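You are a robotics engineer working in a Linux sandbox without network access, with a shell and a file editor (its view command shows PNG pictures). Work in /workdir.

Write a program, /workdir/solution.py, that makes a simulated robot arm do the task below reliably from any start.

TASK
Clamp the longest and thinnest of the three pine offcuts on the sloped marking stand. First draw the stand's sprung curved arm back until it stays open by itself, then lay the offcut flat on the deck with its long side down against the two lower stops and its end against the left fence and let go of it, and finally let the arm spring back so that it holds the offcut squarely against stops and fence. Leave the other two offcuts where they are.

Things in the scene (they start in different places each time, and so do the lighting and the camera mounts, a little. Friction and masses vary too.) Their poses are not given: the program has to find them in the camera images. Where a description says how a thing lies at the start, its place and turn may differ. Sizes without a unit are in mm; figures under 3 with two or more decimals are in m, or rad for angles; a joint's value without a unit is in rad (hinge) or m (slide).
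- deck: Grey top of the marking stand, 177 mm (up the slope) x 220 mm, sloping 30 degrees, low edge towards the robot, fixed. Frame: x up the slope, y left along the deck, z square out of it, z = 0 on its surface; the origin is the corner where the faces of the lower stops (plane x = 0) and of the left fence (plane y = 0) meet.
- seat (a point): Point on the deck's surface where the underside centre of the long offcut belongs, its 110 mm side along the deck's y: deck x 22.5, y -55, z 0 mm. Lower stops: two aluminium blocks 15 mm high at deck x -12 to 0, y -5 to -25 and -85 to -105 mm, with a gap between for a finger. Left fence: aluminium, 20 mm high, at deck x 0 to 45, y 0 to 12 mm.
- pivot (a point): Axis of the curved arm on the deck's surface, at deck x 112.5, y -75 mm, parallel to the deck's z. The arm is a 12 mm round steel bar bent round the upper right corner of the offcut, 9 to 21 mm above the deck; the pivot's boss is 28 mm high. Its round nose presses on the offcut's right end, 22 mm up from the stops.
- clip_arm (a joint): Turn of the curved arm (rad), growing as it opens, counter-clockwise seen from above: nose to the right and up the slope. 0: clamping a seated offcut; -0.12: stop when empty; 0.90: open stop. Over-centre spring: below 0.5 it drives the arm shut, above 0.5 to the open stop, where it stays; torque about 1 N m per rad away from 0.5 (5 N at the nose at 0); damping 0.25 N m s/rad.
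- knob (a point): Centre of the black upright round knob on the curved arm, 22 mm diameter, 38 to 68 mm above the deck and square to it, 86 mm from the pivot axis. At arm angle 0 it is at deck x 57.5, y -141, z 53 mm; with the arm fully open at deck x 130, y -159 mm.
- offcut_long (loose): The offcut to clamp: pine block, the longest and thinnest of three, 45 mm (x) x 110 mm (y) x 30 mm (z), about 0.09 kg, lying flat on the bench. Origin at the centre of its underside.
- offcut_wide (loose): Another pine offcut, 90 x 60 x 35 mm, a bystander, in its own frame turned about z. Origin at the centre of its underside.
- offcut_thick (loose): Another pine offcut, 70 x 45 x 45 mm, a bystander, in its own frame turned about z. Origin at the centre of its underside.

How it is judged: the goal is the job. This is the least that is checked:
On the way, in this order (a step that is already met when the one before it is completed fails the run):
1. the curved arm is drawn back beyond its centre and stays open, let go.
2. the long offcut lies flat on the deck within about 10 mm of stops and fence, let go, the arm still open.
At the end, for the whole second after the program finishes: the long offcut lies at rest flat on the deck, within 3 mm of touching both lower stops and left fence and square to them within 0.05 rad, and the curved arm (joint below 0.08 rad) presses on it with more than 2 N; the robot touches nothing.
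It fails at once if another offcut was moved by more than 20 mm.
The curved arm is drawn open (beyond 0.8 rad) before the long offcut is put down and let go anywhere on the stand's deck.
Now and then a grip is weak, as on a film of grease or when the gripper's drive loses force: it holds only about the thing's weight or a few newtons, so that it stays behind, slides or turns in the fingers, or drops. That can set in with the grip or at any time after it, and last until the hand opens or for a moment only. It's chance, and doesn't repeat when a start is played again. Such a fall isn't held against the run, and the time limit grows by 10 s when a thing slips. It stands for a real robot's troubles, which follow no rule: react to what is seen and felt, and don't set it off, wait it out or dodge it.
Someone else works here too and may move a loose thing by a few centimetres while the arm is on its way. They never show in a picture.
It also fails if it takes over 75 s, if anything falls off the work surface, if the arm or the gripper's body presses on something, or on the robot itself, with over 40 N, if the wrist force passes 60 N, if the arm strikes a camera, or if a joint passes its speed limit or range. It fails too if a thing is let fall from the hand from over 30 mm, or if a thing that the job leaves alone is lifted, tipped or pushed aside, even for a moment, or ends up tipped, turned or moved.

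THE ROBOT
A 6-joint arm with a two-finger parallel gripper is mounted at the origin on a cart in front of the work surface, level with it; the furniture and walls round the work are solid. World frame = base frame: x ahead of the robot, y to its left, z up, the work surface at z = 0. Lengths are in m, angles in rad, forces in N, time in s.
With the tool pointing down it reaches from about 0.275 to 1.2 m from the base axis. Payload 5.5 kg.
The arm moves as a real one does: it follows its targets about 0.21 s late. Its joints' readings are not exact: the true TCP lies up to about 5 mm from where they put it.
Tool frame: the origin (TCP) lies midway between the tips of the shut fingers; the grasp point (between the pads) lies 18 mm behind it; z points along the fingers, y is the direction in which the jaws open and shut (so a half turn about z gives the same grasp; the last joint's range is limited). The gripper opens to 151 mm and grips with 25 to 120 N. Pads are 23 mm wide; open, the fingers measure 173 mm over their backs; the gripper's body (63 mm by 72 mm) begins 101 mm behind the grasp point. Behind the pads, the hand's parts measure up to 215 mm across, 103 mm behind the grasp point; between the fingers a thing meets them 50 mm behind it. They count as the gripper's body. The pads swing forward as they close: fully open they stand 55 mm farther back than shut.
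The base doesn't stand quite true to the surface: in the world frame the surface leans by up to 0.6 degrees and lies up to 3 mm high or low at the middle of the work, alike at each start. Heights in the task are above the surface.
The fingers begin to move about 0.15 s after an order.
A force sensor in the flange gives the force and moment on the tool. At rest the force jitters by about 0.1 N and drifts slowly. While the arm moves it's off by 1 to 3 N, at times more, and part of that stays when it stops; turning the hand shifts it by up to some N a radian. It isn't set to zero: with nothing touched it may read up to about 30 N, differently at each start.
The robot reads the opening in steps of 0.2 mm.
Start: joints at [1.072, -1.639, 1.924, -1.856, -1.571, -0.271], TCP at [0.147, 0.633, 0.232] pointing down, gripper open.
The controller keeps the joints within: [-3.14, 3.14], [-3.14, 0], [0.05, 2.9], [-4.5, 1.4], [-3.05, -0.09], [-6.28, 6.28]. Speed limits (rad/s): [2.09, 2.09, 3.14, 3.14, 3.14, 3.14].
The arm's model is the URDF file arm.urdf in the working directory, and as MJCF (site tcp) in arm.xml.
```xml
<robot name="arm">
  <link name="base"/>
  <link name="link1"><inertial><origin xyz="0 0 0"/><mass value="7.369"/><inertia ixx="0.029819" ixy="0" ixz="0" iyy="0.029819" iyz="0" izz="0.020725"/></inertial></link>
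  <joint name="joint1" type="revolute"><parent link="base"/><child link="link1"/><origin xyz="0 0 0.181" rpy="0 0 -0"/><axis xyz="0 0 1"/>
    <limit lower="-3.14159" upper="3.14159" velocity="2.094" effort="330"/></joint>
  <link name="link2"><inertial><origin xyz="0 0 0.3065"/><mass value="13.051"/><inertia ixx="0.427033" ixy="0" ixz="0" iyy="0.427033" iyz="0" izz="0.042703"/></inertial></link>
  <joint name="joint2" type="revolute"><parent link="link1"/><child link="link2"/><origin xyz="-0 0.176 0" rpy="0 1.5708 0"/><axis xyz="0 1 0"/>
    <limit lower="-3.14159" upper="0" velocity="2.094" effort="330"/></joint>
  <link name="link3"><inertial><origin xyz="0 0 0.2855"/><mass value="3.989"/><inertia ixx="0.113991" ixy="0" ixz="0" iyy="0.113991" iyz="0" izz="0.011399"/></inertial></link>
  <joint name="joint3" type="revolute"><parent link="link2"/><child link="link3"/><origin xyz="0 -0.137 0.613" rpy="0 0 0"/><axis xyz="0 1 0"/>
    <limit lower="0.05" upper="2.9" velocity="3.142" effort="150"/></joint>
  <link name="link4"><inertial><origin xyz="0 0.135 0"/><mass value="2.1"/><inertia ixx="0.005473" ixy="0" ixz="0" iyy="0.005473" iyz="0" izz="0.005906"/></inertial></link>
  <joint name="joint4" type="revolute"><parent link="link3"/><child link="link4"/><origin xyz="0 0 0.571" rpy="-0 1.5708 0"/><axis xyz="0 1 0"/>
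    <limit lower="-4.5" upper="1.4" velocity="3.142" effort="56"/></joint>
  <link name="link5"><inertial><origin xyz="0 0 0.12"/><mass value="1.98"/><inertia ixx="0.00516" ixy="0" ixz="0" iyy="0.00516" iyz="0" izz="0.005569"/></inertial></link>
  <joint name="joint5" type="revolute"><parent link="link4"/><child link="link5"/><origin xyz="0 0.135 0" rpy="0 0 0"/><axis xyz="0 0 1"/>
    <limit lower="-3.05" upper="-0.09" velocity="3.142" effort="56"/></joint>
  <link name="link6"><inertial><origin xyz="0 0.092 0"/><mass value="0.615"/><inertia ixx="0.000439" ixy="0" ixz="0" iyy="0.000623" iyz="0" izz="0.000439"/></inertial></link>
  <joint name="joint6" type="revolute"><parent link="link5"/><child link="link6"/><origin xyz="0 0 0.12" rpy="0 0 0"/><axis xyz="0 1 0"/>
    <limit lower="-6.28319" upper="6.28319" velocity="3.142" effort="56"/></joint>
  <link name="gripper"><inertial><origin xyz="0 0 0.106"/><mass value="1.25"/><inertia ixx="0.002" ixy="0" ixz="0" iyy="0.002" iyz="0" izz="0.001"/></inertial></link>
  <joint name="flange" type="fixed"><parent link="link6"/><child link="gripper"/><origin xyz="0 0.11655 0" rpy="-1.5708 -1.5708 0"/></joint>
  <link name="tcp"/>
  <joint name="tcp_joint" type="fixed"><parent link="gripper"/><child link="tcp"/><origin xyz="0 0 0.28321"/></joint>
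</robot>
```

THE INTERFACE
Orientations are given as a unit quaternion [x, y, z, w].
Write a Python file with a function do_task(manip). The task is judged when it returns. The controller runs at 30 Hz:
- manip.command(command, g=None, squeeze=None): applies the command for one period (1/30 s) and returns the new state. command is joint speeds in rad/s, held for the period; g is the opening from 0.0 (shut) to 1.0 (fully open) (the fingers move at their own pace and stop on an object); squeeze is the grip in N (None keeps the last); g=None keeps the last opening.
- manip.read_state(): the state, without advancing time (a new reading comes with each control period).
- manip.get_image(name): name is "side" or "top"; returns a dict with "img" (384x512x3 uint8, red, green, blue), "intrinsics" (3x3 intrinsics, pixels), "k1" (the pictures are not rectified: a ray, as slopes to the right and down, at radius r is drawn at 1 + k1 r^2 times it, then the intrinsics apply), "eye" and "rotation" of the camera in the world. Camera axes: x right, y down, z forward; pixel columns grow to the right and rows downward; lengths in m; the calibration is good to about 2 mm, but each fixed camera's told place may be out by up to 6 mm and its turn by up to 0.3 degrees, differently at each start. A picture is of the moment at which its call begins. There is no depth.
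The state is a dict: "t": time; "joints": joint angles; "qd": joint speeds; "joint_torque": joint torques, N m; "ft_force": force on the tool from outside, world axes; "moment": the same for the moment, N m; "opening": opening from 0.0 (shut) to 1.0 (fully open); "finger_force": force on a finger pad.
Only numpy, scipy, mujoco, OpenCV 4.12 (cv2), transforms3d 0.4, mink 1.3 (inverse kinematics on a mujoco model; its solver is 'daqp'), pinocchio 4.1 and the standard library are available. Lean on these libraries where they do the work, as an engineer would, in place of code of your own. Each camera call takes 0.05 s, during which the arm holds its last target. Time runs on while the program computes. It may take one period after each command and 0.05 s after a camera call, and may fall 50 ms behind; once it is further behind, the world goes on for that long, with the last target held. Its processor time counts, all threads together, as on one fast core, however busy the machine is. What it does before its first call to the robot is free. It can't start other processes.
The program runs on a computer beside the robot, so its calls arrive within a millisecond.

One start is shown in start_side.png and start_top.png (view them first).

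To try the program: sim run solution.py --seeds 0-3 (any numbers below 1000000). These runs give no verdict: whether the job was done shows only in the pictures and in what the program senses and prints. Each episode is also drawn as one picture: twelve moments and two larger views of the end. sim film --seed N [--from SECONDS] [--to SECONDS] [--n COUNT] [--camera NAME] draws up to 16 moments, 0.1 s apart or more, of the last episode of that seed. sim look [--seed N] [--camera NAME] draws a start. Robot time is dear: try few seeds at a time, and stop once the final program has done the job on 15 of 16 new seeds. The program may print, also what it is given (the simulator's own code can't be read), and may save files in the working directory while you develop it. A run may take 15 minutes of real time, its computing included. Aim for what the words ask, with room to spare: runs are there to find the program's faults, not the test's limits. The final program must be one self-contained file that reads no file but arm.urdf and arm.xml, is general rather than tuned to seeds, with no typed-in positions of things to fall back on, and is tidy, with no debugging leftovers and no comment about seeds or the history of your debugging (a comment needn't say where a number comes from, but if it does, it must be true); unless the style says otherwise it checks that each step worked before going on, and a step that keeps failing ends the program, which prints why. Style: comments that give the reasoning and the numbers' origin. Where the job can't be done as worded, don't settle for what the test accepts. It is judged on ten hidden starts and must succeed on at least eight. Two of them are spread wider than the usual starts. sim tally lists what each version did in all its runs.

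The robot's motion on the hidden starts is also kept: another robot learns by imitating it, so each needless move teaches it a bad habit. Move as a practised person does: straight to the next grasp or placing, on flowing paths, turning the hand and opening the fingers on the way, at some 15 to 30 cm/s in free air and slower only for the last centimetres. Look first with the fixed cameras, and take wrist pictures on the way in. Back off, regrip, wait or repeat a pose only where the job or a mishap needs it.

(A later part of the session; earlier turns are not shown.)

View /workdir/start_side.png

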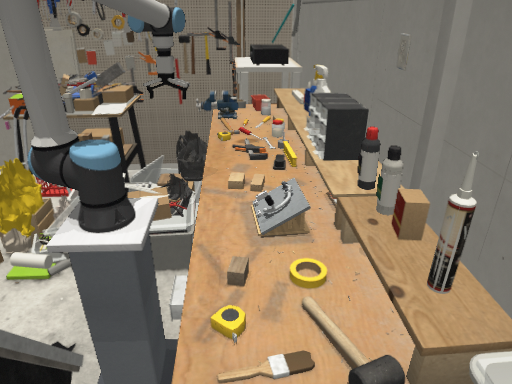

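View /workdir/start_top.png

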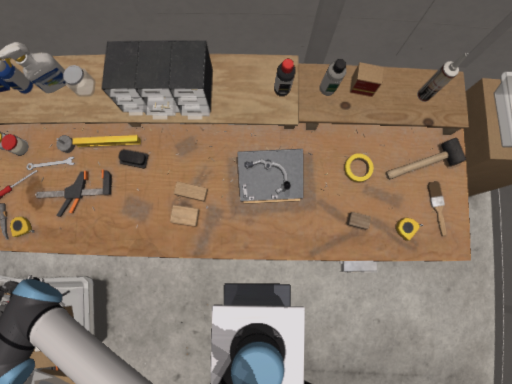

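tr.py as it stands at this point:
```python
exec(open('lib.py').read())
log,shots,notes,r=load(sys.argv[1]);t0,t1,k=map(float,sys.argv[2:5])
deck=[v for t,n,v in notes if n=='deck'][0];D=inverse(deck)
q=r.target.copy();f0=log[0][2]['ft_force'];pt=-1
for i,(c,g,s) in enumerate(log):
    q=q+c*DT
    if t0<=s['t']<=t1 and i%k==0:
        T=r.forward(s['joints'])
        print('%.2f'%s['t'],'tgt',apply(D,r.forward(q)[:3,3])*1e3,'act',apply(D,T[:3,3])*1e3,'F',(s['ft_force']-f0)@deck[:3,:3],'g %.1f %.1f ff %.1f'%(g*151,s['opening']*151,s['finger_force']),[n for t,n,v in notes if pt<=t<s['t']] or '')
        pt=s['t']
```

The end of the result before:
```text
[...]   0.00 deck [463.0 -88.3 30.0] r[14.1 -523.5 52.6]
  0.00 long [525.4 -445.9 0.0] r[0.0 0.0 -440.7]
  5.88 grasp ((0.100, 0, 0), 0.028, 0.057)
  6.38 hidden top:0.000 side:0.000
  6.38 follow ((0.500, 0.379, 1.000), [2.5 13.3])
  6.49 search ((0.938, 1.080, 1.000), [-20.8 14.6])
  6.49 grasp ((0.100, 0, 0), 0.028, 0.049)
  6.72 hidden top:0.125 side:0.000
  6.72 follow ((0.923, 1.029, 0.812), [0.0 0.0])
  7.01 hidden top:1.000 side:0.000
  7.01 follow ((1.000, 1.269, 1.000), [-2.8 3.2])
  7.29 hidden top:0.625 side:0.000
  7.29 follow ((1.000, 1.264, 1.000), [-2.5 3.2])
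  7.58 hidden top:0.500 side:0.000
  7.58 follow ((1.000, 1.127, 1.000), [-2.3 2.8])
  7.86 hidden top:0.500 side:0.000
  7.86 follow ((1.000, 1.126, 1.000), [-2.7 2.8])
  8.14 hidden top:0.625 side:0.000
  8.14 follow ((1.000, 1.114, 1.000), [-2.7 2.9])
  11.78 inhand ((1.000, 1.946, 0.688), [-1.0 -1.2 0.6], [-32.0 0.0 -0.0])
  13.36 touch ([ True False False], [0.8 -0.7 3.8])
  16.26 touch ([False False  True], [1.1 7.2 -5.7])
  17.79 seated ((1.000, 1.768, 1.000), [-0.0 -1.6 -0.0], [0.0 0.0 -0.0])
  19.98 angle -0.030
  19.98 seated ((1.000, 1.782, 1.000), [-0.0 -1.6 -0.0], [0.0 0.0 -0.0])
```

```bash
cd /workdir; python3 tr.py 1 8.8 10.4 2 | cut -c1-130; python3 tr.py 3 8.8 16.8 5| cut -c1-130; cat > nd.py <<'E'
exec(open('lib.py').read())
for a in sys.argv[1:]:
    s,t=a.split(':');t=float(t);log,shots,notes,r=load(s);L=[v for _,n,v in notes if n=='long'][0]
    for dt in(-.3,-.1,0,.1,.3):
        st=min(log,key=lambda l:abs(l[2]['t']-t-dt))[2];d=(r.forward(st['joints'])[:3,3]-L[:3,3])*1e3;print(s,'%.2f'%st['t'],d,'%.0f %.0f'%(np.linalg.norm(d),np.linalg.norm(d[:2])))
E
python3 nd.py 2:6.1 3:4.6
```

```text
8.84 tgt [-29.7 318.2  -6.5] act [-23.7 318.2   3.6] F [ 2.9  1.5 -0.5] g 100.0 100.0 ff 0.0 ['deck', 'sh', 'pine', 'long', 'grasp
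8.91 tgt [-30.6 318.2  -8.2] act [-25.7 318.2   0.2] F [ 1.2  2.  -1.3] g 100.0 100.0 ff 0.0 
8.97 tgt [-30.9 318.2  -8.7] act [-27.5 318.1  -2.8] F [ 1.5  2.7 -1.8] g 93.2 100.0 ff 0.0 
9.04 tgt [-30.9 318.2  -8.7] act [-28.9 318.1  -5.1] F [ 2.2  1.9 -2.4] g 67.8 100.0 ff 0.0 
9.11 tgt [-30.9 318.2  -8.7] act [-29.8 318.1  -6.6] F [ 2.3  1.3 -1.6] g 32.2 97.2 ff 0.0 
9.18 tgt [-30.9 318.2  -8.7] act [-30.3 318.1  -7.5] F [ 2.8  1.5 -1.5] g 6.8 87.0 ff 0.0 
9.24 tgt [-30.9 318.2  -8.7] act [-30.6 318.1  -8. ] F [ 2.8  2.3 -1.3] g 0.0 76.2 ff 0.0 
9.31 tgt [-30.9 318.2  -8.7] act [-30.8 318.1  -8.3] F [ 2.7  2.6 -1.4] g 0.0 65.7 ff 0.0 
9.38 tgt [-30.9 318.2  -8.7] act [-30.8 318.2  -8.5] F [ 2.4  1.8 -0.9] g 0.0 54.9 ff 0.0 
9.44 tgt [-30.9 318.2  -8.7] act [-30.9 318.2  -8.6] F [ 8.7  1.3 28.6] g 0.0 44.5 ff 20.0 
9.51 tgt [-30.9 318.2  -8.7] act [-30.5 318.2  -8.6] F [4.4 2.  2.8] g 0.0 44.3 ff 26.7 
9.57 tgt [-30.7 318.2  -8.4] act [-30.5 318.2  -8.6] F [4.7 1.9 3.8] g 0.0 44.3 ff 26.6 
9.64 tgt [-29.5 318.2  -6.3] act [-30.5 318.2  -8.5] F [ 4.   2.2 -0.9] g 0.0 44.3 ff 26.1 
9.71 tgt [-26.6 318.2  -1.3] act [-30.7 318.1  -8.1] F [ 2.4  2.5 -2.2] g 0.0 44.7 ff 12.8 
9.78 tgt [-22.2 318.2   6.2] act [-29.9 318.1  -6.5] F [ 1.6  2.4 -1.2] g 0.0 44.9 ff 2.7 
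9.84 tgt [-17.3 318.1  14.7] act [-28.  318.1  -3.2] F [ 2.   1.9 -1.9] g 0.0 44.9 ff 2.1 
9.91 tgt [-12.3 317.5  23.2] act [-25.  318.1   1.9] F [ 1.1  2.5 -2. ] g 0.0 44.9 ff 1.8 
9.97 tgt [ -7.3 315.7  31.5] act [-21.1 317.9   8.3] F [ 1.1  2.6 -2.4] g 0.0 44.9 ff 1.4 
10.04 tgt [ -2.4 311.5  39.3] act [-16.6 317.4  15.6] F [ 3.8  1.8 -1.7] g 0.0 41.1 ff 0.0 
10.11 tgt [-13.2 316.3  21. ] act [-11.9 316.   23.2] F [ 2.9  2.9 -0.6] g 0.0 24.2 ff 0.0 
10.18 tgt [-13.6 316.9  20.4] act [ -8.3 314.9  27.4] F [5.3 1.5 1.4] g 0.5 6.9 ff 0.0 
10.24 tgt [-11.6 316.9  23.9] act [ -9.3 315.2  26.2] F [ 2.8  1.9 -1.2] g 2.2 0.2 ff 0.0 
10.31 tgt [ -7.8 316.9  30.3] act [-10.8 315.7  24.9] F [ 2.3  2.  -2.6] g 5.2 0.4 ff 0.0 
10.38 tgt [ -3.1 316.9  38.5] act [-10.8 316.1  25.6] F [ 2.3  2.1 -2.5] g 9.1 1.8 ff 0.0 
8.93 tgt [  16.  -337.7  -35.8] act [  16.1 -337.6  -35.5] F [-0.6 -0.4 -0.9] g 0.0 60.2 ff 0.0 ['deck', 'sh', 'pine', 'long', 'gr
9.09 tgt [  16.  -337.7  -35.8] act [  16.3 -337.9  -35.6] F [1.5 0.4 3.3] g 0.0 44.1 ff 27.0 
9.26 tgt [  18.7 -337.7  -31.2] act [  16.2 -337.8  -35.5] F [-1.2 -0.  -1.5] g 0.0 44.1 ff 26.4 
9.43 tgt [  29.6 -337.8  -12.2] act [  18.9 -337.4  -30.3] F [-1.8 -0.7 -1.8] g 0.0 44.5 ff 17.4 
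9.59 tgt [  42.  -337.8    9.2] act [  27.9 -337.7  -15.1] F [-1.5 -0.9 -1. ] g 0.0 44.5 ff 17.1 
9.76 tgt [  54.4 -337.8   30.6] act [  39.5 -337.9    4.8] F [-0.3 -0.5 -0.8] g 0.0 44.5 ff 17.1 
9.93 tgt [  66.8 -337.8   52.1] act [  51.8 -338.    25.8] F [ 0.5 -1.2 -1.3] g 0.0 44.5 ff 17.1 
10.09 tgt [  79.2 -337.8   73.5] act [  64.1 -338.    47.2] F [-0.7 -0.3 -2.3] g 0.0 44.5 ff 17.1 
10.26 tgt [  91.5 -337.5   95. ] act [  76.5 -338.    68.6] F [-0.4 -2.3 -1.4] g 0.0 44.5 ff 17.1 
10.43 tgt [ 102.4 -330.   114.8] act [  88.8 -337.3   90.1] F [-2.5 -1.8 -1.4] g 0.0 44.5 ff 17.1 
10.59 tgt [ 102.6 -302.6  118.5] act [  99.2 -329.3  108.8] F [-0.3 -2.2 -1.1] g 0.0 44.5 ff 17.1 
10.76 tgt [  95.2 -268.6  109.7] act [ 101.2 -306.5  115.2] F [-1.  -0.6 -1.9] g 0.0 44.5 ff 17.1 
10.93 tgt [  87.4 -234.4  100.3] act [  96.2 -275.2  110.6] F [-0.6 -0.6 -0.2] g 0.0 44.5 ff 17.1 
11.09 tgt [  79.5 -200.2   90.8] act [  88.9 -241.6  102.3] F [-1.8 -0.9 -1.9] g 0.0 44.5 ff 17.1 
11.26 tgt [  71.7 -166.    81.4] act [  81.2 -207.5   93.1] F [-1.4 -0.1 -1.7] g 0.0 44.5 ff 17.1 
11.43 tgt [  63.9 -131.7   72. ] act [  73.3 -173.3   83.8] F [-0.8 -0.3 -1.6] g 0.0 44.5 ff 17.1 
11.59 tgt [ 56.  -97.5  62.6] act [  65.3 -139.    74.5] F [-1.5 -0.4 -0.9] g 0.0 44.5 ff 17.1 
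11.86 tgt [ 49.1 -67.3  54.1] act [ 54.3 -91.3  61.3] F [-2.1  1.4 -2.5] g 0.0 44.5 ff 17.1 ['inhand']
12.03 tgt [ 44.  -59.8  47.5] act [ 49.7 -72.1  55.4] F [-1.7  0.  -1.1] g 0.0 44.5 ff 17.1 
12.19 tgt [ 36.  -59.1  35.9] act [ 44.4 -63.   48.2] F [-0.9 -0.3  0.3] g 0.0 44.5 ff 17.1 
12.36 tgt [ 31.5 -58.6  25.1] act [ 37.8 -60.   38. ] F [-1.3 -0.3 -0.7] g 0.0 44.5 ff 17.1 
12.53 tgt [ 28.3 -58.1  15.7] act [ 32.8 -59.   27.4] F [-1.3  0.1 -0.2] g 0.0 44.5 ff 17.1 
12.69 tgt [ 27.5 -58.   13.5] act [ 29.2 -58.3  18.5] F [-1.7  0.  -0.2] g 0.0 44.5 ff 17.1 
12.86 tgt [ 27.1 -57.7  13.1] act [ 27.8 -58.   14.7] F [-1.7  0.3 -0.5] g 0.0 44.5 ff 17.1 
13.03 tgt [ 25.5 -56.   11.5] act [ 27.  -57.5  13.3] F [-1.   0.1 -0.8] g 0.0 44.5 ff 17.1 
13.19 tgt [ 23.8 -54.3   9.8] act [ 25.6 -56.2  11.7] F [-1.4 -0.3 -0.9] g 0.0 44.5 ff 17.1 
13.36 tgt [ 22.1 -52.7   9.1] act [ 24.2 -54.7  10.2] F [ 1.5 -1.5 -0.4] g 0.0 44.5 ff 17.1 
13.53 tgt [ 24.5 -51.    9.1] act [ 24.2 -53.4   9.6] F [ 1.4 -1.5 -0.3] g 0.0 44.5 ff 16.8 ['touch']
13.69 tgt [ 24.5 -49.3   9.1] act [ 24.4 -51.6   9.3] F [-0.4 -1.3 -0.3] g 0.0 44.5 ff 16.5 
13.86 tgt [ 24.5 -47.7   9.1] act [ 24.5 -49.8   9.2] F [-1.1 -1.7 -0.5] g 0.0 44.5 ff 16.2 
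14.03 tgt [ 24.5 -46.7   8.9] act [ 24.5 -48.2   9.2] F [-1.4 -1.2  0.1] g 0.0 44.5 ff 16.0 
14.19 tgt [ 24.5 -46.7   8.2] act [ 24.6 -47.2   8.9] F [-1.3 -0.6  1.3] g 0.0 44.5 ff 16.1 
14.36 tgt [ 24.5 -46.7   7.5] act [ 24.6 -46.9   8.4] F [-1.3 -0.1  1.7] g 0.0 44.5 ff 16.4 
14.53 tgt [ 24.5 -46.7   6.9] act [ 24.6 -46.8   7.7] F [-1.3  0.3  1.2] g 0.0 44.5 ff 16.7 
14.69 tgt [ 24.5 -46.7   6.2] act [ 24.6 -46.8   7.1] F [-2.   0.4  1.7] g 0.0 44.5 ff 17.1 
14.86 tgt [ 24.5 -46.7   5.5] act [ 24.6 -46.8   6.4] F [-1.6 -0.4  1.8] g 0.0 44.5 ff 17.4 
15.03 tgt [ 24.5 -46.7   4.9] act [ 24.6 -46.8   5.7] F [-2.3 -0.1  1.8] g 0.0 44.5 ff 17.8 
15.19 tgt [ 24.5 -46.7   4.2] act [ 24.6 -46.8   5.1] F [-1.3 -0.2  1.8] g 0.0 44.5 ff 18.1 
15.36 tgt [ 24.5 -46.7   3.5] act [ 24.6 -46.8   4.4] F [-1.4 -0.2  2.4] g 0.0 44.5 ff 18.5 
15.53 tgt [ 24.5 -46.7   2.9] act [ 24.6 -46.8   3.7] F [-1.1 -0.4  1.7] g 0.0 44.5 ff 18.9 
15.69 tgt [ 24.5 -46.7   2.2] act [ 24.6 -46.8   3.1] F [-0.5 -0.1  1.7] g 0.0 44.5 ff 17.1 
15.86 tgt [ 24.5 -46.7   1.5] act [ 24.6 -46.8   2.4] F [-0.6 -0.3  1.5] g 0.0 44.5 ff 17.1 
16.02 tgt [ 24.5 -46.7   0.9] act [ 24.6 -46.8   1.7] F [-0.8 -0.9  1.8] g 0.0 44.5 ff 17.1 
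16.19 tgt [ 24.5 -46.7   0.2] act [ 24.6 -46.8   1.1] F [-0.5 -0.8  1.9] g 0.0 44.7 ff 17.1 
16.36 tgt [ 24.5 -46.7   1.1] act [ 24.7 -47.    0.7] F [-1.  -0.7  5.8] g 62.0 44.7 ff 16.5 ['touch']
16.52 tgt [ 24.5 -46.7   1.5] act [ 24.5 -46.7   0.9] F [-0.7 -0.6  0.4] g 62.0 61.2 ff 0.0 
16.69 tgt [ 24.6 -46.9  13.9] act [ 24.5 -46.7   2.5] F [-1.4 -0.8 -0.4] g 62.0 62.0 ff 0.0 
2 5.81 [-122.  -140.8  166.9] 250 186
2 5.99 [ -96.1 -111.1  158.7] 216 147
2 6.09 [-81.6 -94.6 154.2] 198 125
2 6.21 [-64.3 -75.  148.7] 179 99
2 6.38 [-41.1 -49.3 140.2] 154 64
3 4.31 [-100.9  314.3  163.8] 369 330
3 4.51 [-82.7 265.3 157.8] 320 278
3 4.61 [-73.2 246.  151. ] 298 257
3 4.71 [-64.6 233.9 141.4] 281 243
3 4.91 [-50.8 225.5 121.4] 261 231
```

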